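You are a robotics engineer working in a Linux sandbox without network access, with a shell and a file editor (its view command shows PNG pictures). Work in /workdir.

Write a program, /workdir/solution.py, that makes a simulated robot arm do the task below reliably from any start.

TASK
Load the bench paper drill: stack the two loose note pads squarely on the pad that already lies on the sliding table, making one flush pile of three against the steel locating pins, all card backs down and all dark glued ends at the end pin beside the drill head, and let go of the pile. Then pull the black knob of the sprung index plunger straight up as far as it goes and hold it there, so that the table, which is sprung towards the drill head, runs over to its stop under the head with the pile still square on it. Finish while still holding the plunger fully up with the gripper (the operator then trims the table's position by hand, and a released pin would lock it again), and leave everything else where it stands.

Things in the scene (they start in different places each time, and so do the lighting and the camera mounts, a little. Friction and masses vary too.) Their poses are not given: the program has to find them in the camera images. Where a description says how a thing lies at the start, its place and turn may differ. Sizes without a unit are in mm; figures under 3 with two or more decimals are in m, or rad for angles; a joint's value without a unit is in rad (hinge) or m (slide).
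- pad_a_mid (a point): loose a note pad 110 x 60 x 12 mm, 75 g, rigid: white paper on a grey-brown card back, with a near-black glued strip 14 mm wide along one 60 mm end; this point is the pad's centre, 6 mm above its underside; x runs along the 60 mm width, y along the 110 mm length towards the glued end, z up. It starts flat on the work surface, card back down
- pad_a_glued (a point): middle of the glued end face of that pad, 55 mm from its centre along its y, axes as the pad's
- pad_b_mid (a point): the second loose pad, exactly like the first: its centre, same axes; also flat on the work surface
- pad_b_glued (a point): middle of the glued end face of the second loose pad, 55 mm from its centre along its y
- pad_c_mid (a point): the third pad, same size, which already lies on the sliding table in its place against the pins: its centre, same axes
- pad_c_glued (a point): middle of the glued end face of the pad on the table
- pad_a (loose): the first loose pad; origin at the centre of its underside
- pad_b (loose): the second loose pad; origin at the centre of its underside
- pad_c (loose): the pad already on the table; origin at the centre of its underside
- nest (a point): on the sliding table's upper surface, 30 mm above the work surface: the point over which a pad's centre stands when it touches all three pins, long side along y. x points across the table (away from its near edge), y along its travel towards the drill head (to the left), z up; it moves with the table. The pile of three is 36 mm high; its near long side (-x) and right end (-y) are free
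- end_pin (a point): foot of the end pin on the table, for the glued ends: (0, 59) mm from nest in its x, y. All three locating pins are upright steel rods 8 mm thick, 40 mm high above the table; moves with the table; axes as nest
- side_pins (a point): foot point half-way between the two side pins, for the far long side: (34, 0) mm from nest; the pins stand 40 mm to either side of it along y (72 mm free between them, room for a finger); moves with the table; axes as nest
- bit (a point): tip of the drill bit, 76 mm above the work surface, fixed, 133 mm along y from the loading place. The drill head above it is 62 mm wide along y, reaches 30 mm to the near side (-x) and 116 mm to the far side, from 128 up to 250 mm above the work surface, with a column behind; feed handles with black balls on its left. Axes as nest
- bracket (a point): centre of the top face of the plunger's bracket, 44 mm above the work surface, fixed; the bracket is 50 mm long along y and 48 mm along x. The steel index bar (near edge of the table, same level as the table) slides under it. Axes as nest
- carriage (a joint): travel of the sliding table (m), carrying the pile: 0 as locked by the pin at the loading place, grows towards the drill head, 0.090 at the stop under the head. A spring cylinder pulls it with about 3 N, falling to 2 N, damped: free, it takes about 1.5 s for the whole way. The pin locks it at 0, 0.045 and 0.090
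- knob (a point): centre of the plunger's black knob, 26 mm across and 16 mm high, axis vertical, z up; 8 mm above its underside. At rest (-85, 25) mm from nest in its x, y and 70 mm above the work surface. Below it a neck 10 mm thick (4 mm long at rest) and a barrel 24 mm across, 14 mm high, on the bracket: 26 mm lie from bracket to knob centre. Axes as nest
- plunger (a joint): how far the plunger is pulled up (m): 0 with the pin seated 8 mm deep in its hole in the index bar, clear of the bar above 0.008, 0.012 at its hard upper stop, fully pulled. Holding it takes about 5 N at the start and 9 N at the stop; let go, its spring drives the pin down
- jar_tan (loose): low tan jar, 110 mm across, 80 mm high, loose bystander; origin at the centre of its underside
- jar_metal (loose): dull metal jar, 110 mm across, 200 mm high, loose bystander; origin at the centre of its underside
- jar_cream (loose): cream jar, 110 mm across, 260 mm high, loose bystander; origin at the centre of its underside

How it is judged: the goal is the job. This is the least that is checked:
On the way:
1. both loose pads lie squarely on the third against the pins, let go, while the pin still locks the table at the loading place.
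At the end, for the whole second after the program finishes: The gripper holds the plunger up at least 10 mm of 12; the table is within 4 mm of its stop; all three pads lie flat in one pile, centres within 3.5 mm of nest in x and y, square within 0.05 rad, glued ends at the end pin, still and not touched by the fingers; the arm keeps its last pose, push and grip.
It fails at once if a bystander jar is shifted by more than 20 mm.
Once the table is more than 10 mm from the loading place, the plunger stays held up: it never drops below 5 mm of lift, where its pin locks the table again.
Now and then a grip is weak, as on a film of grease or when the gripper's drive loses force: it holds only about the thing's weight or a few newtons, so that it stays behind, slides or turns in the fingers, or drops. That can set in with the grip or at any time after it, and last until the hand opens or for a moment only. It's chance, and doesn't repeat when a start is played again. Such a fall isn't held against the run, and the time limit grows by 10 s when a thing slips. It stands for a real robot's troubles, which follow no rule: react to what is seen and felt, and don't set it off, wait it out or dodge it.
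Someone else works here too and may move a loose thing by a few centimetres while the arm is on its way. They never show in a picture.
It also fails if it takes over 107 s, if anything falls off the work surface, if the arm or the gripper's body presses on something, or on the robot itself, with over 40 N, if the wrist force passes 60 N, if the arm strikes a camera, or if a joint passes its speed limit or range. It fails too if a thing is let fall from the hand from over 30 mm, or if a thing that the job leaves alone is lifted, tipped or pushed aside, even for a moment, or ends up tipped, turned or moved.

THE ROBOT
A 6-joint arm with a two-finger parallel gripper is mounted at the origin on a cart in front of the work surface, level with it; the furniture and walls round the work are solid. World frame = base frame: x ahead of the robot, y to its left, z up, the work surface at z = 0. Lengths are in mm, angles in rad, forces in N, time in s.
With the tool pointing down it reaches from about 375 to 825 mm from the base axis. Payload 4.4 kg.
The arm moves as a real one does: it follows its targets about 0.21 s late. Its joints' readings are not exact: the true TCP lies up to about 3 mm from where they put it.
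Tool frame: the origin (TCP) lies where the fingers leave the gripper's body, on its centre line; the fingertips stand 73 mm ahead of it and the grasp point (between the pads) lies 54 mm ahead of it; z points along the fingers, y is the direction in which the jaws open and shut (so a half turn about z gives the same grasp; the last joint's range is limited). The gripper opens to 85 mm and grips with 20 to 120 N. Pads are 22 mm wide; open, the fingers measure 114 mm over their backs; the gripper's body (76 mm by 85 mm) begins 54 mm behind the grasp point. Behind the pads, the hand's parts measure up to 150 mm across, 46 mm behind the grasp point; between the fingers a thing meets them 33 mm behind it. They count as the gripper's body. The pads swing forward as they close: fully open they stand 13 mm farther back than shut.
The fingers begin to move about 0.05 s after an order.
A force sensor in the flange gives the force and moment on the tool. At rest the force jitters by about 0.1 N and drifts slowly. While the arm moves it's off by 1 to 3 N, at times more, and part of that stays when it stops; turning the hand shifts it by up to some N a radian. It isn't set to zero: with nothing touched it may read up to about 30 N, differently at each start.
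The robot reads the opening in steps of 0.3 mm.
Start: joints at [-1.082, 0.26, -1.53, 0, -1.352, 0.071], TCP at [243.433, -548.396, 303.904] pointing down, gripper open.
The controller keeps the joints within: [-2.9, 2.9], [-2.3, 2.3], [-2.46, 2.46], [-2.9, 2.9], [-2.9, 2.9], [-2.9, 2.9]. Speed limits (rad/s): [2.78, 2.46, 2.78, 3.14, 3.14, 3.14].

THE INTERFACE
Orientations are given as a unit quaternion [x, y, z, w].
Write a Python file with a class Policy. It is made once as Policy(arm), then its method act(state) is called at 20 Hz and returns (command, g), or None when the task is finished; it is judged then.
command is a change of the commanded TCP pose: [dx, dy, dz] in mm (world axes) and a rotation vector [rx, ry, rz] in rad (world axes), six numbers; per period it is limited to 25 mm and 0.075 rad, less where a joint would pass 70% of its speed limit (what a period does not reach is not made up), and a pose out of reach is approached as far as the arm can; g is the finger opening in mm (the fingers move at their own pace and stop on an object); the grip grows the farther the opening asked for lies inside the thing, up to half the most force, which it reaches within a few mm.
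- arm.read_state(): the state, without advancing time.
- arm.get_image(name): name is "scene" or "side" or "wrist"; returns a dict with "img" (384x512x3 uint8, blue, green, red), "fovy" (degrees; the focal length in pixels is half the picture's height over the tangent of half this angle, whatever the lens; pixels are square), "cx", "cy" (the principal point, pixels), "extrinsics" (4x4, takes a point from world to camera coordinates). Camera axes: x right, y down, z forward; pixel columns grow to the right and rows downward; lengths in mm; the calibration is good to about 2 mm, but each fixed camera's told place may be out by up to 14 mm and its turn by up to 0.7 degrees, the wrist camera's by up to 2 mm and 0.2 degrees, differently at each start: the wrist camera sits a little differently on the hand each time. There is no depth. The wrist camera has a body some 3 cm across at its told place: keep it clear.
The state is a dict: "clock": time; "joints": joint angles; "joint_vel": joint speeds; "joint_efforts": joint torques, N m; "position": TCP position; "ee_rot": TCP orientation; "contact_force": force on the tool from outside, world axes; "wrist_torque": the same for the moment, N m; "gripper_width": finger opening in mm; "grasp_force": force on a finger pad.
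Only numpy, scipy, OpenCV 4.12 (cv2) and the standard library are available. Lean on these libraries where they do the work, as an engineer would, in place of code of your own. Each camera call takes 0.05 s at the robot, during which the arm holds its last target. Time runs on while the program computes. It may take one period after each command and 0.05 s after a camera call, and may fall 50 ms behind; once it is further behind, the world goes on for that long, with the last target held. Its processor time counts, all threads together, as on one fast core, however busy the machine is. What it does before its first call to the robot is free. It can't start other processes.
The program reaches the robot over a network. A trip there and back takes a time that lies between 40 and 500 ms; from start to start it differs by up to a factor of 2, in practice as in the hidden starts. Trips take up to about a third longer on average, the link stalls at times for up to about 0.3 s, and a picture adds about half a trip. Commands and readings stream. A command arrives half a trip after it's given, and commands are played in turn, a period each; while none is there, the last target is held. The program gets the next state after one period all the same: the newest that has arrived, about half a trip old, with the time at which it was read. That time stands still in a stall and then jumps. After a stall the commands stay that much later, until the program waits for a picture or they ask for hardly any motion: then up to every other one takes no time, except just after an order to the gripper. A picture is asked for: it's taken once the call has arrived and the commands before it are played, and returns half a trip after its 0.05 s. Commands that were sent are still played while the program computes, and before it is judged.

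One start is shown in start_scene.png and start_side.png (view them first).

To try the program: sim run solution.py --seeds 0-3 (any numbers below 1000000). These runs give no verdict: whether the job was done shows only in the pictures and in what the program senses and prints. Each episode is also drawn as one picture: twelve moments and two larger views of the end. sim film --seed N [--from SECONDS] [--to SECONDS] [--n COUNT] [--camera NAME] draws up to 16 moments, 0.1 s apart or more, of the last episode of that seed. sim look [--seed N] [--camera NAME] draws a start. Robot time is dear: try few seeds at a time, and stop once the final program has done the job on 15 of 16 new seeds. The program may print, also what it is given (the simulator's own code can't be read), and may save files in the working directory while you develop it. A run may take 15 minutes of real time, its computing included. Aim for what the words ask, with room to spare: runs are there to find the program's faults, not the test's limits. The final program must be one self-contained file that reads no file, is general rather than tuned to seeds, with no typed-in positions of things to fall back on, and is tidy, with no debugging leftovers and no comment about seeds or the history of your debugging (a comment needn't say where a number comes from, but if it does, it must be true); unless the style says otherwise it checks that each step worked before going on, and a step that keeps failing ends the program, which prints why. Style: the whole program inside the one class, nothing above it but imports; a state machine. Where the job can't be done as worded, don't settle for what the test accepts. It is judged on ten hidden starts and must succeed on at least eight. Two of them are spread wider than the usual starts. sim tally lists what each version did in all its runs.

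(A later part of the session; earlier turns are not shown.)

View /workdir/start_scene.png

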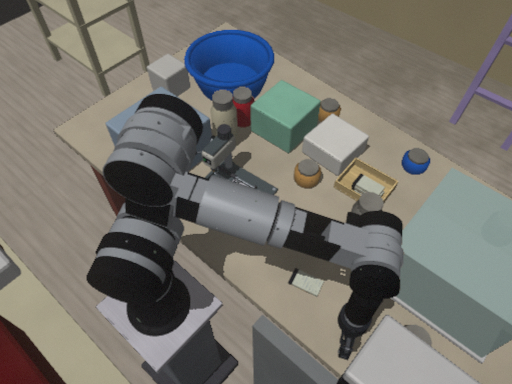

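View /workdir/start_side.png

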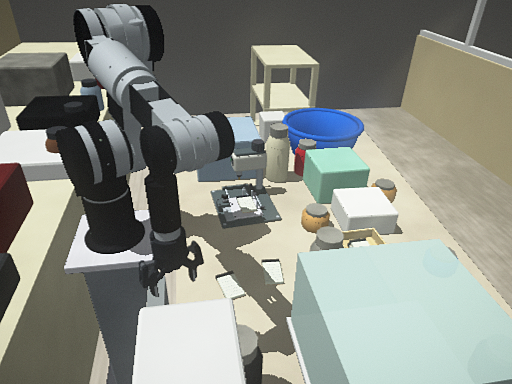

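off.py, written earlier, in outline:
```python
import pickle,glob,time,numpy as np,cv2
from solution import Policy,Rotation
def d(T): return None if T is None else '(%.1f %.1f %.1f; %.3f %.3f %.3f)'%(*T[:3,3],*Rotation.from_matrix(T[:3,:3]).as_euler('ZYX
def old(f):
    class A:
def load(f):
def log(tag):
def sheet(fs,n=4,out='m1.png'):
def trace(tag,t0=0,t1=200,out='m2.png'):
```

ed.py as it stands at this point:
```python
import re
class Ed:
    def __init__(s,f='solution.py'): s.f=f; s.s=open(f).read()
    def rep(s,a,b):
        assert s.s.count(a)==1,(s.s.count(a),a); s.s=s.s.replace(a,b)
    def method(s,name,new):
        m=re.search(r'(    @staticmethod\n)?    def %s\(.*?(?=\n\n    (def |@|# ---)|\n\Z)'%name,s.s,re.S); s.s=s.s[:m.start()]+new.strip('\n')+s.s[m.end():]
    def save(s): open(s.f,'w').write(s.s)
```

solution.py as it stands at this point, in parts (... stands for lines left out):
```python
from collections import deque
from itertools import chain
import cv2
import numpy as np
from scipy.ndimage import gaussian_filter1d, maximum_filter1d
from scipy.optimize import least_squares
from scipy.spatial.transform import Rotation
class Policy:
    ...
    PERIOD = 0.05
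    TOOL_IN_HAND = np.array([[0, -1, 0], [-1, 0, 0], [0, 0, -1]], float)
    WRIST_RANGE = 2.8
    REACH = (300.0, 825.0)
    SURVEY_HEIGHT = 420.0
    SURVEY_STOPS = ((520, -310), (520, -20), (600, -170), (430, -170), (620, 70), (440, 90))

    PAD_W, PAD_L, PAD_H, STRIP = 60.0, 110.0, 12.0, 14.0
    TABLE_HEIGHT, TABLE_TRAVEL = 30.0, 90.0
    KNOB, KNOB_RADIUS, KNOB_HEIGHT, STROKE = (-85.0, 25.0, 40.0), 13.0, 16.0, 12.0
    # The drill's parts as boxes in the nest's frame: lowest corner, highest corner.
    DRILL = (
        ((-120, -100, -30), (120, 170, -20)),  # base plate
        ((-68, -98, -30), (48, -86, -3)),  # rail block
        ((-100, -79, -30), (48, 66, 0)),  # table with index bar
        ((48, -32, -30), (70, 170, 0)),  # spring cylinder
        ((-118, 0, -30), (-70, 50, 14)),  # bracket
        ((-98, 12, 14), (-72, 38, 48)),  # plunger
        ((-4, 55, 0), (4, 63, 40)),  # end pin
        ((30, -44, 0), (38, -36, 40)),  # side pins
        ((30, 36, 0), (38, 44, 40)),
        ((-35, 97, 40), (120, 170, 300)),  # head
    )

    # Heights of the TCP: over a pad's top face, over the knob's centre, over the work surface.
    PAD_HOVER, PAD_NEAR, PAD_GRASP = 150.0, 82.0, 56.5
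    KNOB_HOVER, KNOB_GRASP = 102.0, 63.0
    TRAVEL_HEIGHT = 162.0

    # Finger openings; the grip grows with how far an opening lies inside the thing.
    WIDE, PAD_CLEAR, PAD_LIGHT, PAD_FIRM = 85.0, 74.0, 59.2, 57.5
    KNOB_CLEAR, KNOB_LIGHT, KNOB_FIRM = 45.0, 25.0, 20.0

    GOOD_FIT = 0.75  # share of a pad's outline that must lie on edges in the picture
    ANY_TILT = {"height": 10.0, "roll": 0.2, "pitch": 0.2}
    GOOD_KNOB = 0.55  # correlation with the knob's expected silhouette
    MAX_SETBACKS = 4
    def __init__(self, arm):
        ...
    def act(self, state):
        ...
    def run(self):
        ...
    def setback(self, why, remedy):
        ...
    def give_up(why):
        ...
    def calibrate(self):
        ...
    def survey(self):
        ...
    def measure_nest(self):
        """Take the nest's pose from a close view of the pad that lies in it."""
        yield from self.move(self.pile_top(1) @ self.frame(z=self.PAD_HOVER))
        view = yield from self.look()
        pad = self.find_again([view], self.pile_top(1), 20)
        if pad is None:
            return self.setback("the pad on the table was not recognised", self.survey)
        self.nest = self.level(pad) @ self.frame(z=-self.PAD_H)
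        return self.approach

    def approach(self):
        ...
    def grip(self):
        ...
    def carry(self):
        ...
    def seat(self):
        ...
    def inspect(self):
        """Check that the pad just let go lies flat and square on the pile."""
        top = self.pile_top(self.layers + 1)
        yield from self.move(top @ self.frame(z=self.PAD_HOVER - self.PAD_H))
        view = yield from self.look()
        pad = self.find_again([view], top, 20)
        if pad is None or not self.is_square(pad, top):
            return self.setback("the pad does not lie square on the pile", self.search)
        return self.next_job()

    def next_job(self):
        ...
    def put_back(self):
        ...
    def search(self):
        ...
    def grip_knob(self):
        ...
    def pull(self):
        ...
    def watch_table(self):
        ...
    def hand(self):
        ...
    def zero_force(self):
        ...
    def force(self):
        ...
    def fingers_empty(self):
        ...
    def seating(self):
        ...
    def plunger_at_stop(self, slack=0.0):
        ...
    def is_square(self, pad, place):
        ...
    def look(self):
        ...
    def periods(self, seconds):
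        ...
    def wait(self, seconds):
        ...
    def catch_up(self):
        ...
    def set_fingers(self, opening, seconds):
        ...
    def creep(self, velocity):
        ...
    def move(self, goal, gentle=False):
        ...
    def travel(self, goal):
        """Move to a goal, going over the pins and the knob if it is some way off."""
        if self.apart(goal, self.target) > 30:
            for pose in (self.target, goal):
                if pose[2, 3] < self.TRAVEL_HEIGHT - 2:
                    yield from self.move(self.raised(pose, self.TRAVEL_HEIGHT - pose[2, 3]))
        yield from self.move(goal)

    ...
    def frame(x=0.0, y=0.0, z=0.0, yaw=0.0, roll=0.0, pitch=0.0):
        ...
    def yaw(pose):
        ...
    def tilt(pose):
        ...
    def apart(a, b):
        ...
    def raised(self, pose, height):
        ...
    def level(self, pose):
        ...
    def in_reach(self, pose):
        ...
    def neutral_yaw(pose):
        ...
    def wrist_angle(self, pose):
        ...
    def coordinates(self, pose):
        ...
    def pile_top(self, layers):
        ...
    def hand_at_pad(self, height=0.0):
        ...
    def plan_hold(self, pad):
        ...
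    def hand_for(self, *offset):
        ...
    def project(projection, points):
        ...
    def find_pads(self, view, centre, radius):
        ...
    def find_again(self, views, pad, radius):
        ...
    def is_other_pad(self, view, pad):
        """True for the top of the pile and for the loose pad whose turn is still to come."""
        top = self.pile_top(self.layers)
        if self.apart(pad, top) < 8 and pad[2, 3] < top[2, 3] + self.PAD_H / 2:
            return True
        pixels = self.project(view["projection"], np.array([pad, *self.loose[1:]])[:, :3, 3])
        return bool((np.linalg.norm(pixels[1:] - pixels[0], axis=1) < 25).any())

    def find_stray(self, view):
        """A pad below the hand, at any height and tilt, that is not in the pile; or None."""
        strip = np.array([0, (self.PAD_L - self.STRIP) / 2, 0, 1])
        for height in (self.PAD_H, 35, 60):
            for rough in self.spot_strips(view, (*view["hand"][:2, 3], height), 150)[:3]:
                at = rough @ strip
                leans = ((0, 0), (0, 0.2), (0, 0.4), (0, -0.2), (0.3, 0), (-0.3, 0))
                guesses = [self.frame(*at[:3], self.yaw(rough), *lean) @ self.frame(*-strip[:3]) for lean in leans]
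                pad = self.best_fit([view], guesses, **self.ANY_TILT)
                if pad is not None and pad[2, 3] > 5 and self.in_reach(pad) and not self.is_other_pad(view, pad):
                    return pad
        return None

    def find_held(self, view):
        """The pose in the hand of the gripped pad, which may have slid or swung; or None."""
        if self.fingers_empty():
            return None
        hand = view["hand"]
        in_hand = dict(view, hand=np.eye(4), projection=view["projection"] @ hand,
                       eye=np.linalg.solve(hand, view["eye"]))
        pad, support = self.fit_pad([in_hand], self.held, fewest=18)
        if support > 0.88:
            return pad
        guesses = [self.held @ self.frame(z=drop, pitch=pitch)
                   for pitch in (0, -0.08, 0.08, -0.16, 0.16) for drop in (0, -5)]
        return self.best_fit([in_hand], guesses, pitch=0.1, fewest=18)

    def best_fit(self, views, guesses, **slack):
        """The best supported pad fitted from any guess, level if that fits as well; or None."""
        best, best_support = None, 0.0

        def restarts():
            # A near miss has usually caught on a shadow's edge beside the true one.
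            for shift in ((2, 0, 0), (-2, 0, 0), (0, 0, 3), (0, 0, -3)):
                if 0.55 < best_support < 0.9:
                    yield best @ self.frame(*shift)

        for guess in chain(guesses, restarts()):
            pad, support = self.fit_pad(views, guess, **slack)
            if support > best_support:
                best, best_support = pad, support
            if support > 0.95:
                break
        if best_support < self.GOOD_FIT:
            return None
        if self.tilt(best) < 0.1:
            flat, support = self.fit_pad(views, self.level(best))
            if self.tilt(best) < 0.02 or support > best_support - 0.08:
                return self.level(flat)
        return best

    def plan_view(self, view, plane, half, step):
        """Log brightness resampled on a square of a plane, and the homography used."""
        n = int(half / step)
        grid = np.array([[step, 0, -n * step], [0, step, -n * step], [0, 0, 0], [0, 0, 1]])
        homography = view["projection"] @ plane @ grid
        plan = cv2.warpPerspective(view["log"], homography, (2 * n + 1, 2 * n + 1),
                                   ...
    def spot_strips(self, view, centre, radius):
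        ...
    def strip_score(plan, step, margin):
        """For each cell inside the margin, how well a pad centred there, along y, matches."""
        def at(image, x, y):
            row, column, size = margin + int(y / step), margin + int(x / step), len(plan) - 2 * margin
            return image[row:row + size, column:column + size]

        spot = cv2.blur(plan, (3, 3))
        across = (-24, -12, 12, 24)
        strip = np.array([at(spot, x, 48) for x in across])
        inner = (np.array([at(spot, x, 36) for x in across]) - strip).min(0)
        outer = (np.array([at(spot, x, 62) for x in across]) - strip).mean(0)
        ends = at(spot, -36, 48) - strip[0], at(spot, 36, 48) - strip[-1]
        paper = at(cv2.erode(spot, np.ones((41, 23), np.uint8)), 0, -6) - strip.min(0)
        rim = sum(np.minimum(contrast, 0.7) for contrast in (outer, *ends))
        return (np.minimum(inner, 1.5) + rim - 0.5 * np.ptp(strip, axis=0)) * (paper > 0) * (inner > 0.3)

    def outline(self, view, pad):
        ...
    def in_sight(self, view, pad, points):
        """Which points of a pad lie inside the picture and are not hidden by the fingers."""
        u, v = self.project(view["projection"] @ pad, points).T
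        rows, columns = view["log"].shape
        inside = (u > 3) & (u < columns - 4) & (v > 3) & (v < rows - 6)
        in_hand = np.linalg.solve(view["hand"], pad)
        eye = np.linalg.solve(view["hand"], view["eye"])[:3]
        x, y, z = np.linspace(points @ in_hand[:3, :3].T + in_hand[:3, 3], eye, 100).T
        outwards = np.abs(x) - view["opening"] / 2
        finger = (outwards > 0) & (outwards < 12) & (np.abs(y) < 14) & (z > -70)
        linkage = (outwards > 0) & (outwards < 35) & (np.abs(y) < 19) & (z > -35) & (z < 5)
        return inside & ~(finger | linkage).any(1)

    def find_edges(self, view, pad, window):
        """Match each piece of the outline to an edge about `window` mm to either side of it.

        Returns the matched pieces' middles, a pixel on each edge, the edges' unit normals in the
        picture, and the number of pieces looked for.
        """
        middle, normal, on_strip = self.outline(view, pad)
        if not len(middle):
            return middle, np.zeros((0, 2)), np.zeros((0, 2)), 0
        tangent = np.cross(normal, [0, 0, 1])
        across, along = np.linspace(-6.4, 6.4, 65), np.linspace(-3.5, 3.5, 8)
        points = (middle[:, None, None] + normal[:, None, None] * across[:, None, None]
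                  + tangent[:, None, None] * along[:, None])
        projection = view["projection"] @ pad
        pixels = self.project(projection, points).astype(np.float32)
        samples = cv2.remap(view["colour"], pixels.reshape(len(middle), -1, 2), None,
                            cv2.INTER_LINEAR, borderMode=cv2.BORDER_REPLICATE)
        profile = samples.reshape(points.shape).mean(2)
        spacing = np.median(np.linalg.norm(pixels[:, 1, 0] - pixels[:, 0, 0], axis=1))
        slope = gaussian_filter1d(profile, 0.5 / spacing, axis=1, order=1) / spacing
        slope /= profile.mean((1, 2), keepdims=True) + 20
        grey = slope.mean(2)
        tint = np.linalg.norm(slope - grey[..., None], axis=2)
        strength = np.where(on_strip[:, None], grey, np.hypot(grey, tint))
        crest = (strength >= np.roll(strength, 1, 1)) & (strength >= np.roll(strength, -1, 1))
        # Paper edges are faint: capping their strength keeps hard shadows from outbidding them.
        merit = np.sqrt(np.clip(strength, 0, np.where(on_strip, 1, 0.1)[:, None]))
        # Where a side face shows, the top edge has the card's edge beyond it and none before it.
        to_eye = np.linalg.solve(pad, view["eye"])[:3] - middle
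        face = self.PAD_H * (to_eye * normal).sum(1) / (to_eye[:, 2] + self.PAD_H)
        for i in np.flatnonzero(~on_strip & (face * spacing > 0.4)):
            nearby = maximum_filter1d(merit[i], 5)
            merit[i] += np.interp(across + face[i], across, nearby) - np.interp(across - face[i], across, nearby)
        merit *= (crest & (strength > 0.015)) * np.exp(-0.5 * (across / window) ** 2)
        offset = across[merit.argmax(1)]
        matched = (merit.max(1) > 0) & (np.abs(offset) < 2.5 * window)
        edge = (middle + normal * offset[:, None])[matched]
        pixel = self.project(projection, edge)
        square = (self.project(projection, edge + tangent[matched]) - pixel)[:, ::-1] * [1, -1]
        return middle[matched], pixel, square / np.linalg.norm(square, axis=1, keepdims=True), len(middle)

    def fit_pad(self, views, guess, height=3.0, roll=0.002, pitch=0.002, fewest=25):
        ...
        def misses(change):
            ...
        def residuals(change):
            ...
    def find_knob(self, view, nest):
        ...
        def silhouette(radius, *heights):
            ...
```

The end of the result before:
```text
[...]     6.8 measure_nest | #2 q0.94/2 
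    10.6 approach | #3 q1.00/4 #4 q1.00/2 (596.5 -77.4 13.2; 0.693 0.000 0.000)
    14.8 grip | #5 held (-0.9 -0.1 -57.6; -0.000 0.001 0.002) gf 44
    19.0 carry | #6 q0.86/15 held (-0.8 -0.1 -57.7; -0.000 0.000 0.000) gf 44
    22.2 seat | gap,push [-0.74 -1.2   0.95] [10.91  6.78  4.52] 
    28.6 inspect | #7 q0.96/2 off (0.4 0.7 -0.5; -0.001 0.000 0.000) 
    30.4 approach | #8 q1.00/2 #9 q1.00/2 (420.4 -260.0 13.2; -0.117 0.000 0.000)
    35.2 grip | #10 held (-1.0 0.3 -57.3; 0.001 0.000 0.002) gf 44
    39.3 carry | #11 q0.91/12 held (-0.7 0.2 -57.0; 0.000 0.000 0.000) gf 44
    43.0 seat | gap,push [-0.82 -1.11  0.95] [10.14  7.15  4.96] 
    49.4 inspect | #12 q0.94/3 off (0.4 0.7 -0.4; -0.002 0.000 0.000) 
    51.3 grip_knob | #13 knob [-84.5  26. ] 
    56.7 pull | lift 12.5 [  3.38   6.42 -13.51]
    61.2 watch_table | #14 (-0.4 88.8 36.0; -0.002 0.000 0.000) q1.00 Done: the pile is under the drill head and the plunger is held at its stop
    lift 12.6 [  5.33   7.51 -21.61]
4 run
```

```bash
cd /workdir; cat >> off.py <<'E'
def ctx(f):
    v=load(f); P.nest,P.held,P.loose,P.layers=v['nest'],v['held'],v['loose'],v['layers']; P.state={'gripper_width':60,'grasp_force':40}; return v
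def redo(f):
    v=ctx(f); l=v['lab']
    if l=='measure_nest': p=P.find_again([v],P.pile_top(1),20)
    elif l=='inspect': p=P.find_again([v],P.pile_top(P.layers+1),20)
    elif l=='approach': p=P.find_again([v],P.loose[0],80)
    elif l in('grip','carry'): p=P.find_held(v); p=None if p is None else v['hand']@p
    elif l=='search': p=P.find_stray(v)
    else: p=None
    return v,p
def show(fs,n=2,k=1.7):
    o=[]
    for f in fs:
        v,p=redo(f'r/{f}.pkl'); print(f,v['lab'],d(p)); o.append(draw(v,P.frame(z=-1e4) if p is None else p,k))
    while len(o)%n:o.append(o[0]*0)
    cv2.imwrite('m1.png',np.vstack([np.hstack(o[i:i+n]) for i in range(0,len(o),n)]))
E
python3 -c "
from off import *
show(['1494/02','1494/12','1494/11','9044/11','3539/00','3539/02'])"
```

View /workdir/m1.png

```text
1494/02 measure_nest (600.3 119.1 43.4; -0.093 0.000 0.000)
1494/12 inspect (601.5 118.3 69.6; -0.092 0.000 0.000)
1494/11 carry (584.5 109.6 106.0; -0.095 -0.001 0.000)
9044/11 carry (486.1 49.8 104.9; -0.173 0.002 -0.001)
3539/00 survey None
3539/02 survey None
```

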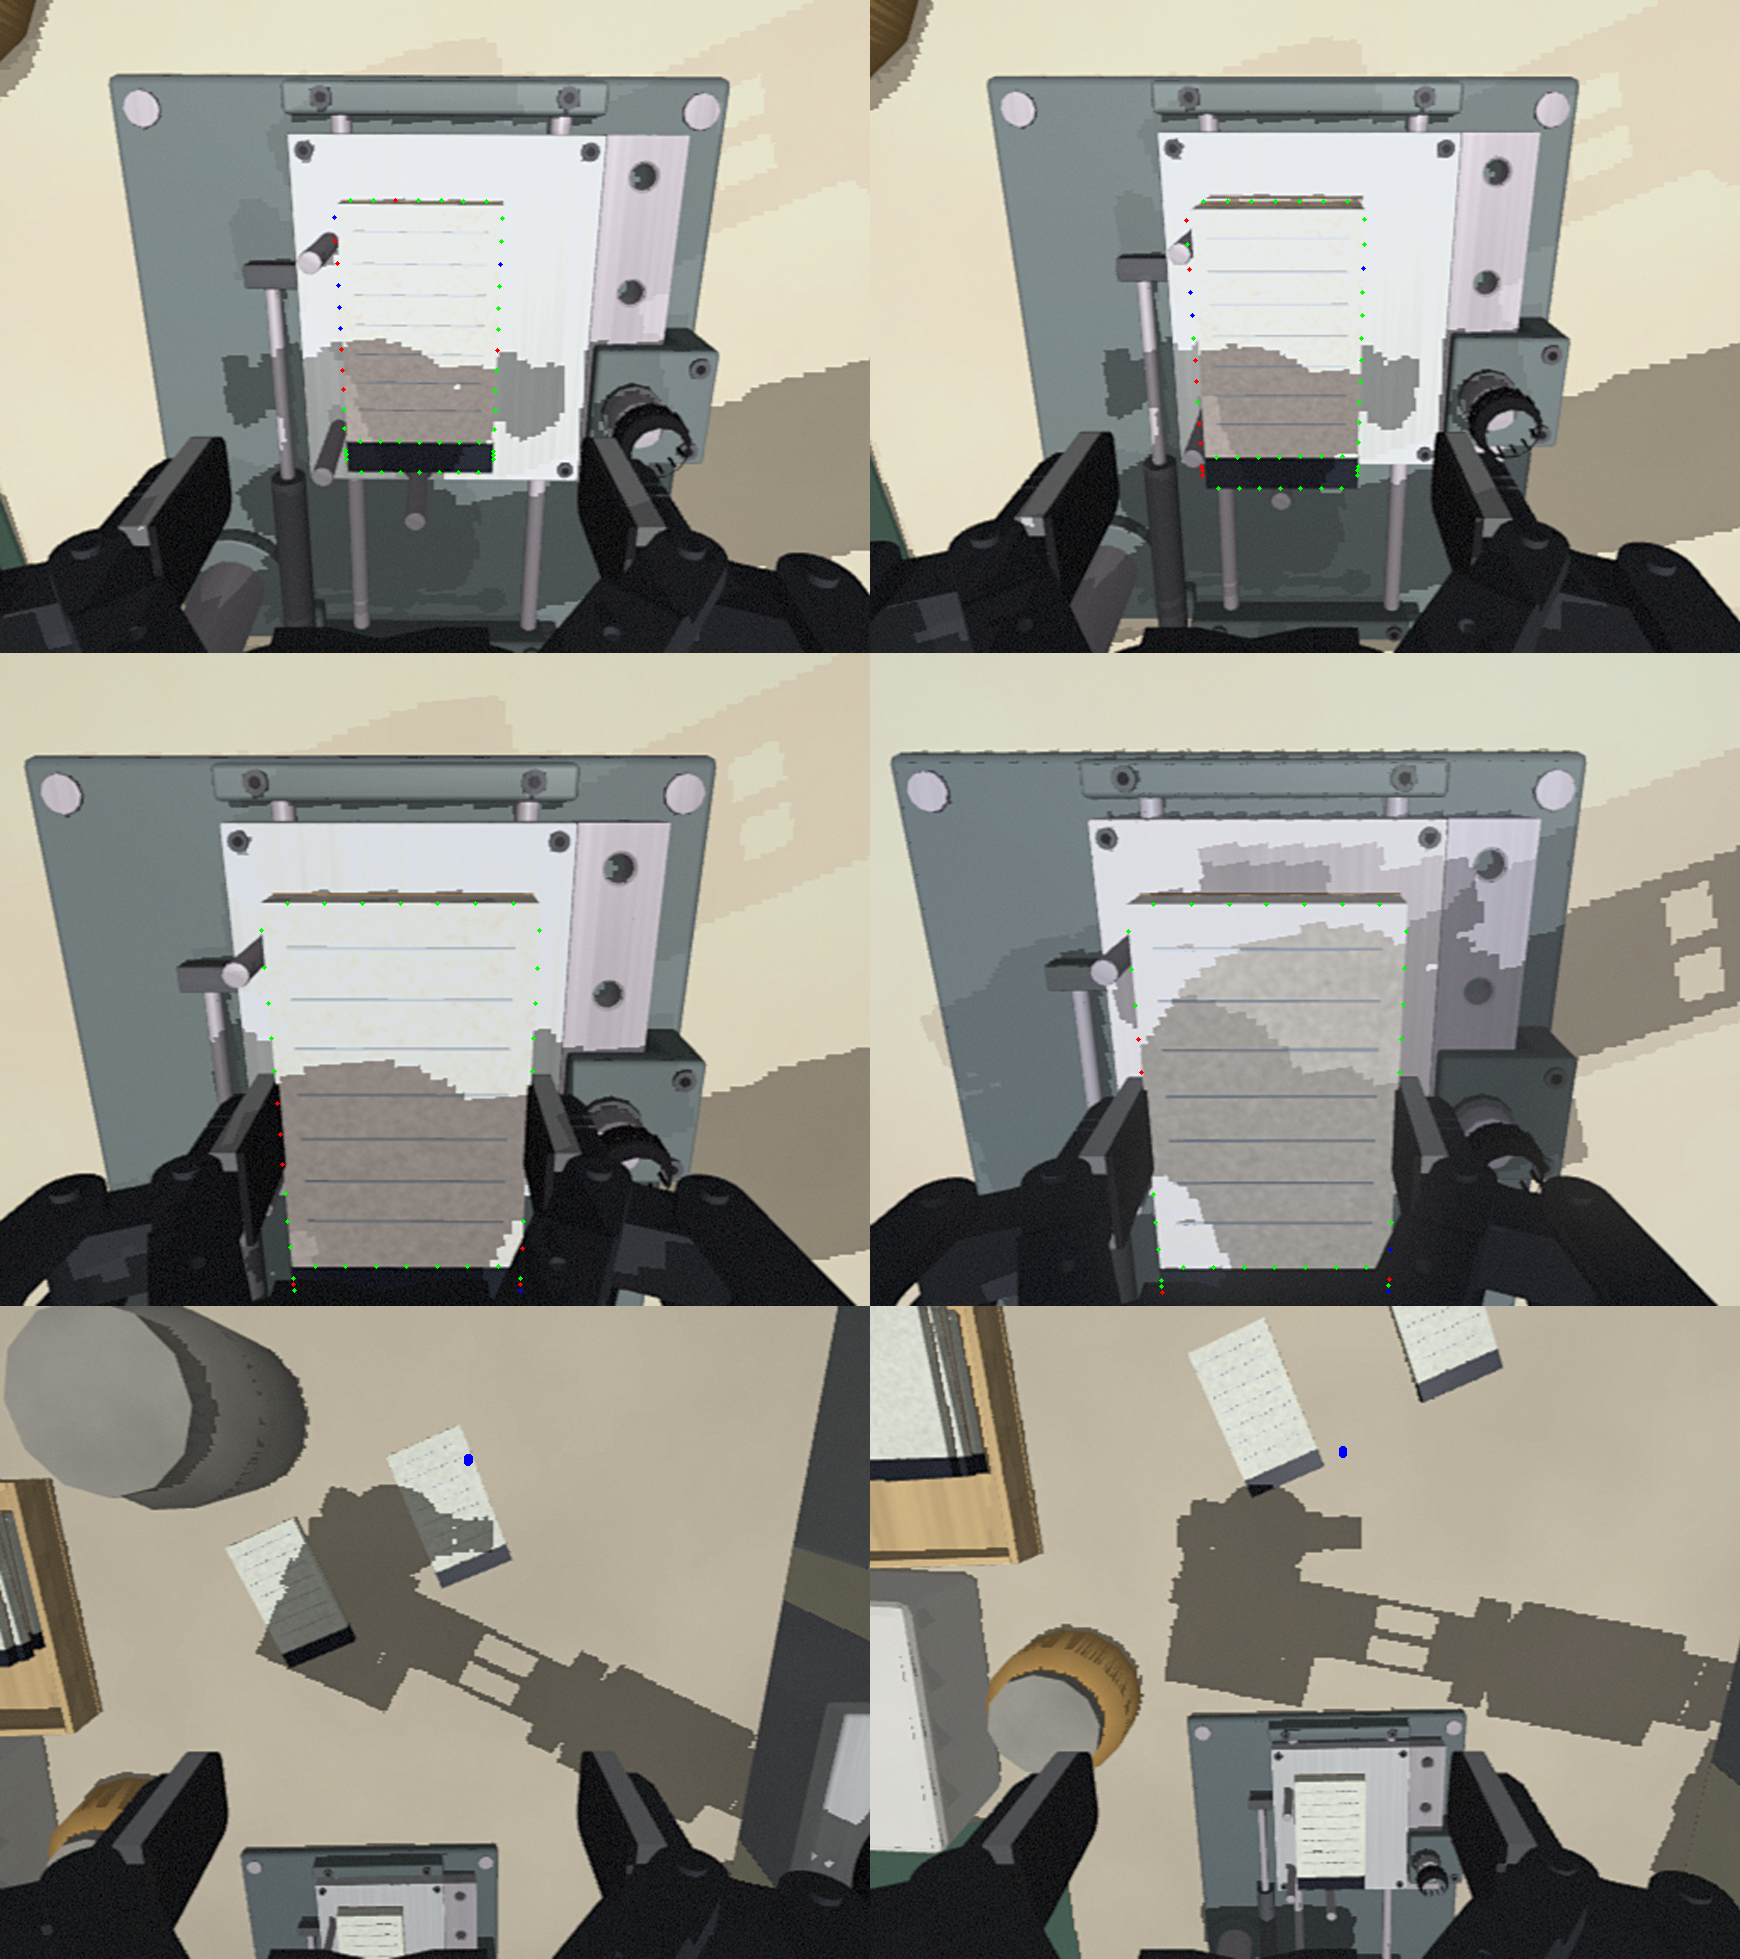

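```bash
cd /workdir; cat > stress.py <<'E'
from off import *
import sys
from multiprocessing import Pool
cv2.setNumThreads(1)
def one(f):
    rng=np.random.default_rng(1); v,p=redo(f); out=[]
    if v['lab'] not in('measure_nest','inspect','approach','grip','carry'): return []
    if p is None: return [(v['lab'],f,1,None)]
    top=np.percentile(v['colour'],99.5,axis=(0,1)).clip(215,255)
    for g in (1,1,1.5,.5):
        w=dict(v); w['colour']=(np.minimum(v['colour']*g,top)+rng.normal(0,1.2,v['colour'].shape)).clip(0,255).astype(np.float32); w['log']=np.log(w['colour'].mean(2)+8)
        if v['lab'] in('grip','carry'):
            P.held=np.linalg.solve(v['hand'],p)@P.frame(*rng.normal(0,[.4,.7,1])); q=P.find_held(w); q=None if q is None else v['hand']@q
        else: q=P.find_again([w],p@P.frame(*rng.normal(0,1.5,3),rng.normal(0,.01)),20)
        out.append((v['lab'],f,g,None if q is None else np.r_[np.linalg.solve(p,q)[:3,3],50*P.yaw(np.linalg.solve(p,q)),50*P.tilt(np.linalg.solve(p,q))]))
    return out
if __name__=='__main__':
    R=sum(Pool(4).map(one,sorted(glob.glob('r/*/*.pkl'))),[])
    for lab in ('measure_nest','inspect','approach','grip','carry'):
        r=[x for x in R if x[0]==lab]; bad=[x for x in r if x[3] is None or np.abs(x[3]).max()>1.2]
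        print(lab,len(r),'bad',len(bad))
        for b in bad[:14]: print('   ',*b[1:])
E
rm -r r/4021; export OMP_NUM_THREADS=1 OPENBLAS_NUM_THREADS=1; python3 stress.py | grep bad
python3 - <<'E'
from ed import Ed
e=Ed()
e.rep('''        merit = np.sqrt(np.clip(strength, 0, np.where(on_strip, 1, 0.1)[:, None]))
''','''        merit = np.sqrt(np.clip(strength, 0, np.where(on_strip, 1, 0.1)[:, None]))
        merit *= crest & (strength > 0.012)
''')
e.rep('''            nearby = maximum_filter1d(merit[i], 5)
            merit[i] += np.interp(across + face[i], across, nearby) - np.interp(across - face[i], across, nearby)
        merit *= (crest & (strength > 0.015)) * np.exp(-0.5 * (across / window) ** 2)
''','''            nearby = maximum_filter1d(merit[i], 5)
            beyond, before = (np.interp(across + shift, across, nearby, 0, 0) for shift in (face[i], -face[i]))
            merit[i] += (beyond - 1.5 * before) * (merit[i] > 0)
        merit *= np.exp(-0.5 * (across / window) ** 2)
''')
e.rep('''        edge = (middle + normal''','''        burnt_out = ~matched & (profile[:, np.abs(across) < 1.5].min((1, 2)) > 190)
        edge = (middle + normal''')
e.rep('''        return middle[matched], pixel, square / np.linalg.norm(square, axis=1, keepdims=True), len(middle)''','''        square /= np.linalg.norm(square, axis=1, keepdims=True)
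        return middle[matched], pixel, square, np.sum(~burnt_out | on_strip)''')
e.rep("and the number of pieces looked for.","and the number of pieces that should have shown (glare hides white on white).")
e.rep("inner = (np.array([at(spot, x, 36) for x in across]) - strip).min(0)","inner = np.sort(np.array([at(spot, x, 36) for x in across]) - strip, axis=0)[:2].mean(0)")
e.rep("(paper > 0) * (inner > 0.3)","(paper > -0.2) * (inner > 0.2)")
e.rep("self.pile_top(1) @ self.frame(z=self.PAD_HOVER))","self.pile_top(1) @ self.frame(*self.PILE_VIEW))")
e.rep("        yield from self.move(top @ self.frame(z=self.PAD_HOVER - self.PAD_H))\n","""        yield from self.travel(top @ self.frame(*self.PILE_VIEW))\n""")
e.rep("self.apart(goal, self.target) > 30:","self.apart(goal, self.target) > 5:")
e.rep("going over the pins and the knob if it is some way off","going over the pins and the knob unless it lies straight above or below")
e.rep('''    TRAVEL_HEIGHT = 162.0
''','''    TRAVEL_HEIGHT = 160.0
    PILE_VIEW = (0.0, -25.0, 135.0)  # TCP from the top of the pile, where its free end shows well
''')
e.rep("finger = (outwards > 0)","finger = (outwards > -1)")
e.rep("linkage = (outwards > 0) & (outwards < 35) & (np.abs(y) < 19)","linkage = (outwards > -4) & (outwards < 35) & (np.abs(y) < 21)")
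e.save()
E
python3 stress.py; cat > sv.py <<'E'
from off import *
import sys
for f in sorted(glob.glob('r/*/*.pkl')):
    v=load(f)
    if v['lab']=='survey':
        c=v['hand'][:2,3]; print(f,[d(p)[:-13] for p in P.find_pads(v,(*c,12),300)],'|',[d(p)[:-13] for p in P.find_pads(v,(*c,42),300) if P.find_knob(v,P.raised(p,-12)) is not None])
E
python3 sv.py
```

```text
measure_nest 24 bad 4
inspect 48 bad 4
approach 96 bad 1
grip 48 bad 1
carry 48 bad 1
measure_nest 24 bad 3
    r/1494/02.pkl 1 [-0.06  1.65 -2.6  -0.19  0.  ]
    r/1494/02.pkl 1 [-0.06  1.62 -2.53 -0.2   0.  ]
    r/1494/02.pkl 1.5 [-0.02  1.41 -2.15 -0.15  0.  ]
inspect 48 bad 5
    r/1494/07.pkl 1 [-0.46  2.99 -4.9  -0.17  0.  ]
    r/1494/07.pkl 1 [-0.45  2.92 -4.76 -0.12  0.  ]
    r/1494/07.pkl 1.5 [-0.5   2.73 -4.35 -0.16  0.  ]
    r/1494/07.pkl 0.5 [-0.48  2.99 -4.91 -0.19  0.  ]
    r/9044/12.pkl 0.5 [-1.03 -2.88  4.9  -0.25  0.  ]
approach 96 bad 1
    r/3637/04.pkl 1 None
grip 48 bad 0
carry 48 bad 0
r/1494/00.pkl ['(366.1 -304.2 12.1; 0.118', '(556.4 -117.5 9.6; 0.016'] | []
r/1494/01.pkl ['(599.6 118.2 43.6; -0.107', '(553.2 -118.3 11.3; 0.018'] | ['(601.8 119.5 40.6; -0.088']
r/304/00.pkl ['(378.3 -333.1 13.4; -0.098', '(623.4 -262.7 12.3; 0.168'] | []
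r/304/01.pkl [] | ['(521.8 66.5 43.0; -0.170']
r/3539/00.pkl ['(628.3 -265.7 12.8; 0.402', '(500.1 -334.3 12.1; 0.397'] | []
r/3539/01.pkl [] | ['(569.2 80.8 43.3; 0.026']
r/3539/02.pkl ['(566.1 115.2 3.7; 0.022', '(499.6 -333.7 15.2; 0.397'] | ['(570.7 81.6 43.5; 0.024']
r/3637/00.pkl ['(420.9 -259.2 13.5; -0.118', '(598.3 -78.0 15.1; 0.690'] | []
r/3637/01.pkl ['(560.1 159.6 2.6; -0.064', '(596.2 -77.1 14.7; 0.695'] | ['(558.1 133.7 43.3; -0.053']
r/9044/00.pkl ['(553.7 -230.9 10.5; 0.453'] | []
r/9044/01.pkl ['(502.8 69.1 17.2; -0.141', '(686.3 -103.7 9.8; -0.317'] | ['(503.3 57.5 42.6; -0.178']
r/970/00.pkl ['(631.1 -118.6 13.4; -0.053', '(471.8 -174.4 13.9; 0.257'] | []
r/970/01.pkl ['(554.9 97.7 3.2; 0.160', '(628.5 -117.9 14.5; -0.054', '(471.2 -173.3 19.8; 0.270'] | ['(556.6 78.2 42.8; 0.175']
```

```bash
cd /workdir; cat > t5.py <<'E'
from off import *
o=[]
for f,g in (('1494/07',P.frame(601.1,121.6,52.4,-.092)),('1494/02',P.frame(600.4,120.7,40.7,-.095)),('3637/04',P.frame(596.5,-77.4,13.2,.693)),('9044/00',P.frame(687,-103,9.5,-.317)),('3539/02',P.frame(628,-265.5,12.5,.402))):
    v,p=redo(f'r/{f}.pkl'); q,s=P.fit_pad([v],g); print(f,d(p),p is not None and P.fit_pad([v],p)[1],d(q),s)
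    if p is None:
        for c in P.spot_strips(v,(*v['hand'][:2,3],12),300): a,b=P.fit_pad([v],c); print('   ',d(c),d(a),b)
    for x in ([p,q] if f=='1494/07' else [q]):
        k=2.5 if v['lab']!='survey' else 4;im=np.pad(draw(v,x,k),((300,300),(300,300),(0,0))); u,w=(P.project(v['projection'],x[:3,3])*k).astype(int); o.append(im[w:w+600,u:u+600])
cv2.imwrite('m1.png',np.vstack([np.hstack(o[:3]),np.hstack(o[3:])]))
E
python3 t5.py
```

View /workdir/m1.png

```text
1494/07 (601.4 118.6 57.3; -0.089 0.000 0.000) 0.8125 (601.2 121.6 52.3; -0.093 0.000 0.001) 1.0
1494/02 (600.2 119.2 43.1; -0.093 0.000 0.000) 0.8541666666666666 (600.3 120.8 40.6; -0.097 -0.000 0.001) 0.9574468085106383
3637/04 (596.5 -77.4 13.2; 0.693 0.000 0.000) 1.0 (596.5 -77.3 13.1; 0.695 0.000 0.003) 1.0
9044/00 None False (686.0 -103.0 10.3; -0.327 -0.000 0.000) 1.0
    (554.4 -234.5 12.0; 0.436 0.000 0.000) (553.6 -230.9 10.6; 0.454 0.000 0.000) 1.0
    (511.3 -142.1 12.0; -2.705 0.000 0.000) (511.0 -141.7 14.2; -2.718 0.000 -0.000) 0.30612244897959184
    (287.3 -118.2 12.0; -0.785 0.000 0.000) (286.5 -118.3 11.8; -0.717 -0.000 0.000) 0.16
    (429.2 -99.9 12.0; 1.484 0.000 0.000) (426.2 -104.0 12.0; 1.088 0.000 0.000) 0.45161290322580644
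    (651.1 -312.1 12.0; -2.443 0.000 0.000) (648.8 -310.7 16.0; -2.461 0.000 0.000) 0.2857142857142857
    (651.1 -205.3 12.0; -0.349 0.000 0.000) (654.4 -201.8 11.2; -0.326 -0.000 -0.000) 0.24444444444444444
    (658.4 -109.3 12.0; -1.396 0.000 0.000) (658.5 -109.1 13.1; -1.421 0.000 0.000) 0.3076923076923077
    (618.7 -392.1 12.0; -1.484 0.000 0.000) (618.6 -390.8 10.6; -1.513 -0.000 -0.000) 0.20408163265306123
    (622.2 -358.8 12.0; -1.833 0.000 0.000) (623.2 -354.4 12.5; -1.908 -0.000 -0.000) 0.2653061224489796
    (765.4 -151.7 12.0; -2.007 0.000 0.000) (764.1 -153.9 12.1; -1.994 0.000 0.000) 0.2
3539/02 None False (627.6 -265.1 12.4; 0.407 0.000 -0.000) 1.0
    (567.7 108.9 12.0; 0.087 0.000 0.000) (566.4 112.9 6.8; 0.022 0.000 -0.001) 0.8809523809523809
    (366.7 21.6 12.0; -0.785 0.000 0.000) (368.9 19.0 12.5; -0.826 0.000 -0.000) 0.24
    (894.8 -272.6 12.0; 0.262 0.000 0.000) (893.3 -273.9 11.8; 0.238 -0.000 0.000) 0.3548387096774194
    (501.5 -336.6 12.0; 0.436 0.000 0.000) (499.4 -333.8 13.9; 0.397 -0.000 0.000) 1.0
    (741.4 42.4 12.0; -1.396 0.000 0.000) (748.6 44.8 12.0; -1.547 -0.000 -0.000) 0.32
    (851.0 -178.7 12.0; -2.880 0.000 0.000) (851.0 -176.5 12.5; -2.906 0.000 0.000) 0.32653061224489793
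    (863.8 -274.7 12.0; -0.087 0.000 0.000) (864.4 -273.2 12.4; -0.044 -0.000 0.000) 0.5208333333333334
    (505.9 39.7 12.0; 1.484 0.000 0.000) (506.3 40.3 12.5; 1.493 -0.000 0.000) 0.4230769230769231
    (891.3 -176.0 12.0; 2.967 0.000 0.000) (891.9 -177.4 11.4; 2.954 0.000 -0.000) 0.32653061224489793
    (462.0 -242.5 12.0; -2.705 0.000 0.000) (462.4 -245.2 14.5; -2.744 -0.000 0.000) 0.40816326530612246
```

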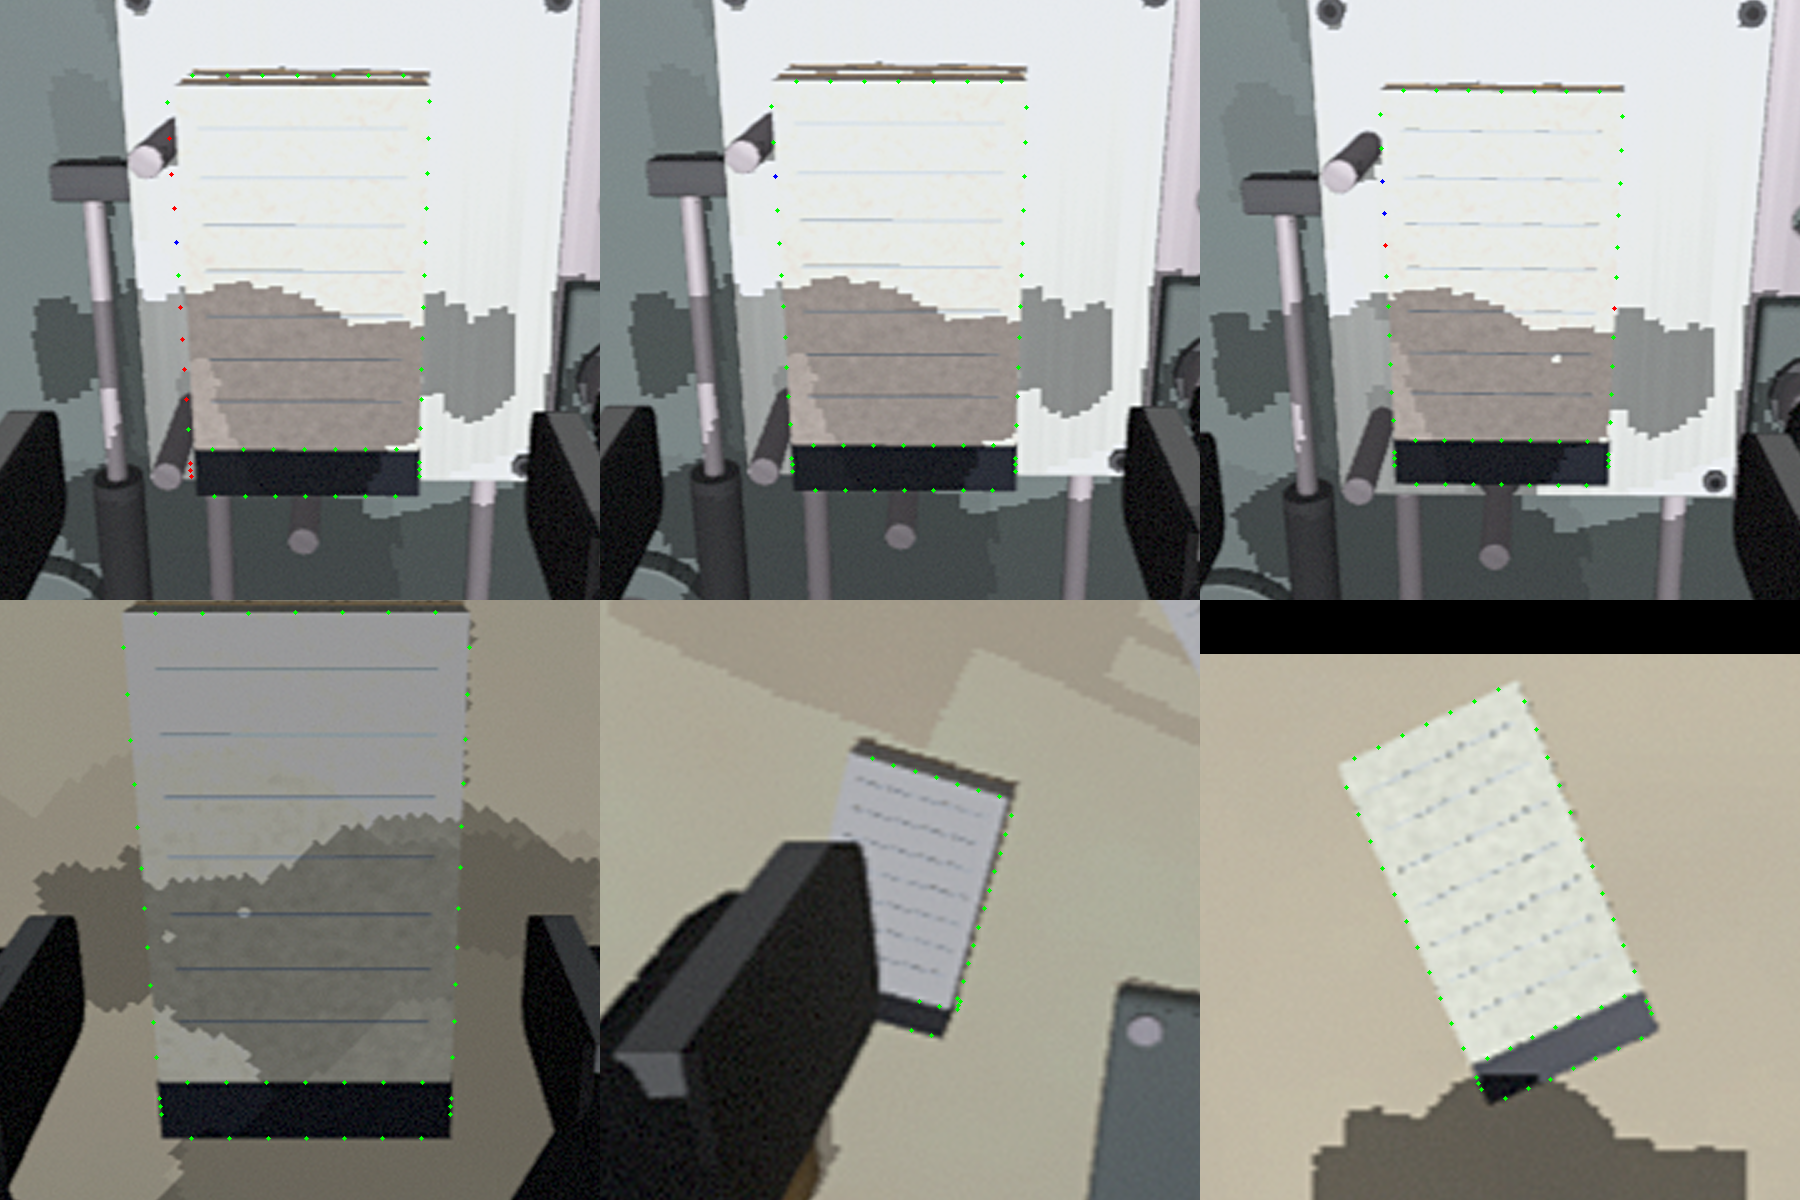

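```bash
cd /workdir; export OMP_NUM_THREADS=1 OPENBLAS_NUM_THREADS=1; python3 - <<'E'
from ed import Ed
e=Ed()
e.method('best_fit','''
    def best_fit(self, views, guesses, **slack):
        """The best supported pad fitted from any guess, level if that fits as well; or None."""
        best, best_support = None, 0.0

        def restarts():
            # A near miss has usually caught on a shadow or a lower pad's edge beside the true one.
            for aside, nearer in ((0, -0.02), (0, 0.02), (2, 0), (-2, 0)):
                if best_support > 0.55:
                    to_eye = (views[0]["eye"] - best @ self.STRIP_MIDDLE)[:3]
                    yield self.frame(*nearer * to_eye) @ best @ self.frame(aside)

        for guess in chain(guesses, restarts()):
            pad, support = self.fit_pad(views, guess, **slack)
            if support > best_support:
                best, best_support = pad, support
            if support > 0.95:
                break
        if best_support < self.GOOD_FIT:
            return None
        if self.tilt(best) < 0.01:
            return self.level(best)
        flat, support = self.fit_pad(views, self.level(best), fewest=18)
        return self.level(flat) if self.tilt(best) < 0.1 and support > best_support - 0.08 else best
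''')
e.rep('''    TABLE_HEIGHT, TABLE_TRAVEL''','''    STRIP_MIDDLE = np.array([0, (PAD_L - STRIP) / 2, 0, 1])
    TABLE_HEIGHT, TABLE_TRAVEL''')
e.method('find_stray','''
    def find_stray(self, view):
        """A pad below the hand, at any height and tilt, that is not in the pile; or None."""
        leans = ((0, 0), (0, 0.2), (0, 0.4), (0, -0.2), (0.3, 0), (-0.3, 0))
        strip = self.frame(*self.STRIP_MIDDLE[:3])
        swings = [strip @ self.frame(roll=roll, pitch=pitch) @ np.linalg.inv(strip) for roll, pitch in leans]
        for height in (self.PAD_H, 35, 60):
            for rough in self.spot_strips(view, (*view["hand"][:2, 3], height), 150)[:3]:
                pad = self.best_fit([view], [rough @ swing for swing in swings], **self.ANY_TILT)
                if pad is None or self.is_other_pad(view, pad):
                    continue
                if pad[2, 3] > self.PAD_H / 2 and self.in_reach(pad):
                    return pad
        return None
''')
e.rep('''        rim = sum(np.minimum(contrast, 0.7) for contrast in (outer, *ends))
        return (np.minimum(inner, 1.5) + rim - 0.5 * np.ptp(strip, axis=0)) * (paper > -0.2) * (inner > 0.2)''','''        rim = np.minimum([outer, *ends], 0.6)
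        score = np.minimum(inner, 0.9) + 0.1 * inner + rim.sum(0) + rim.min(0) - 0.3 * np.ptp(strip, axis=0)
        return score * (paper > -0.2) * (inner > 0.2)''')
e.save()
E
python3 stress.py; python3 sv.py
```

```text
measure_nest 24 bad 2
    r/3637/02.pkl 1 [-0.55 -1.95  3.35 -0.17  0.  ]
    r/9044/02.pkl 1 [-0.38 -1.86  3.25 -0.27  0.  ]
inspect 48 bad 1
    r/1494/07.pkl 1 [ 0.03  0.97 -1.21  0.01  0.  ]
approach 96 bad 1
    r/3539/04.pkl 1 None
grip 48 bad 0
carry 48 bad 0
r/1494/00.pkl ['(366.1 -304.2 12.1; 0.116', '(556.3 -117.7 10.1; 0.014'] | []
r/1494/01.pkl ['(602.3 120.8 38.0; -0.089', '(553.0 -118.1 13.4; 0.018'] | ['(601.7 119.4 40.9; -0.088']
r/304/00.pkl ['(378.3 -333.0 13.3; -0.098', '(623.4 -262.7 12.3; 0.168'] | []
r/304/01.pkl [] | ['(521.8 65.9 44.3; -0.170']
r/3539/00.pkl ['(625.9 -269.2 22.1; 0.403', '(500.1 -334.3 12.0; 0.397'] | []
r/3539/01.pkl ['(570.5 88.1 28.9; 0.010'] | ['(568.5 77.4 49.8; 0.027']
r/3539/02.pkl ['(566.1 115.0 4.0; 0.022', '(499.4 -333.8 13.9; 0.397', '(627.6 -265.1 12.6; 0.406'] | ['(570.7 81.9 43.1; 0.024']
r/3637/00.pkl ['(598.4 -77.7 14.6; 0.690', '(420.9 -259.1 13.3; -0.118'] | []
r/3637/01.pkl ['(560.1 159.1 3.6; -0.064', '(596.3 -77.1 14.4; 0.694'] | ['(558.1 133.8 43.1; -0.052']
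r/9044/00.pkl ['(553.6 -231.0 10.7; 0.453'] | []
r/9044/01.pkl ['(686.3 -103.7 9.9; -0.317', '(502.8 69.6 15.9; -0.139'] | ['(503.2 57.5 42.5; -0.177']
r/970/00.pkl ['(631.1 -118.4 13.1; -0.054', '(471.7 -174.3 13.6; 0.256'] | []
r/970/01.pkl ['(554.7 96.8 5.3; 0.162', '(469.1 -174.2 11.6; 0.251', '(628.6 -117.9 14.1; -0.054'] | ['(556.4 77.8 43.9; 0.176']
```

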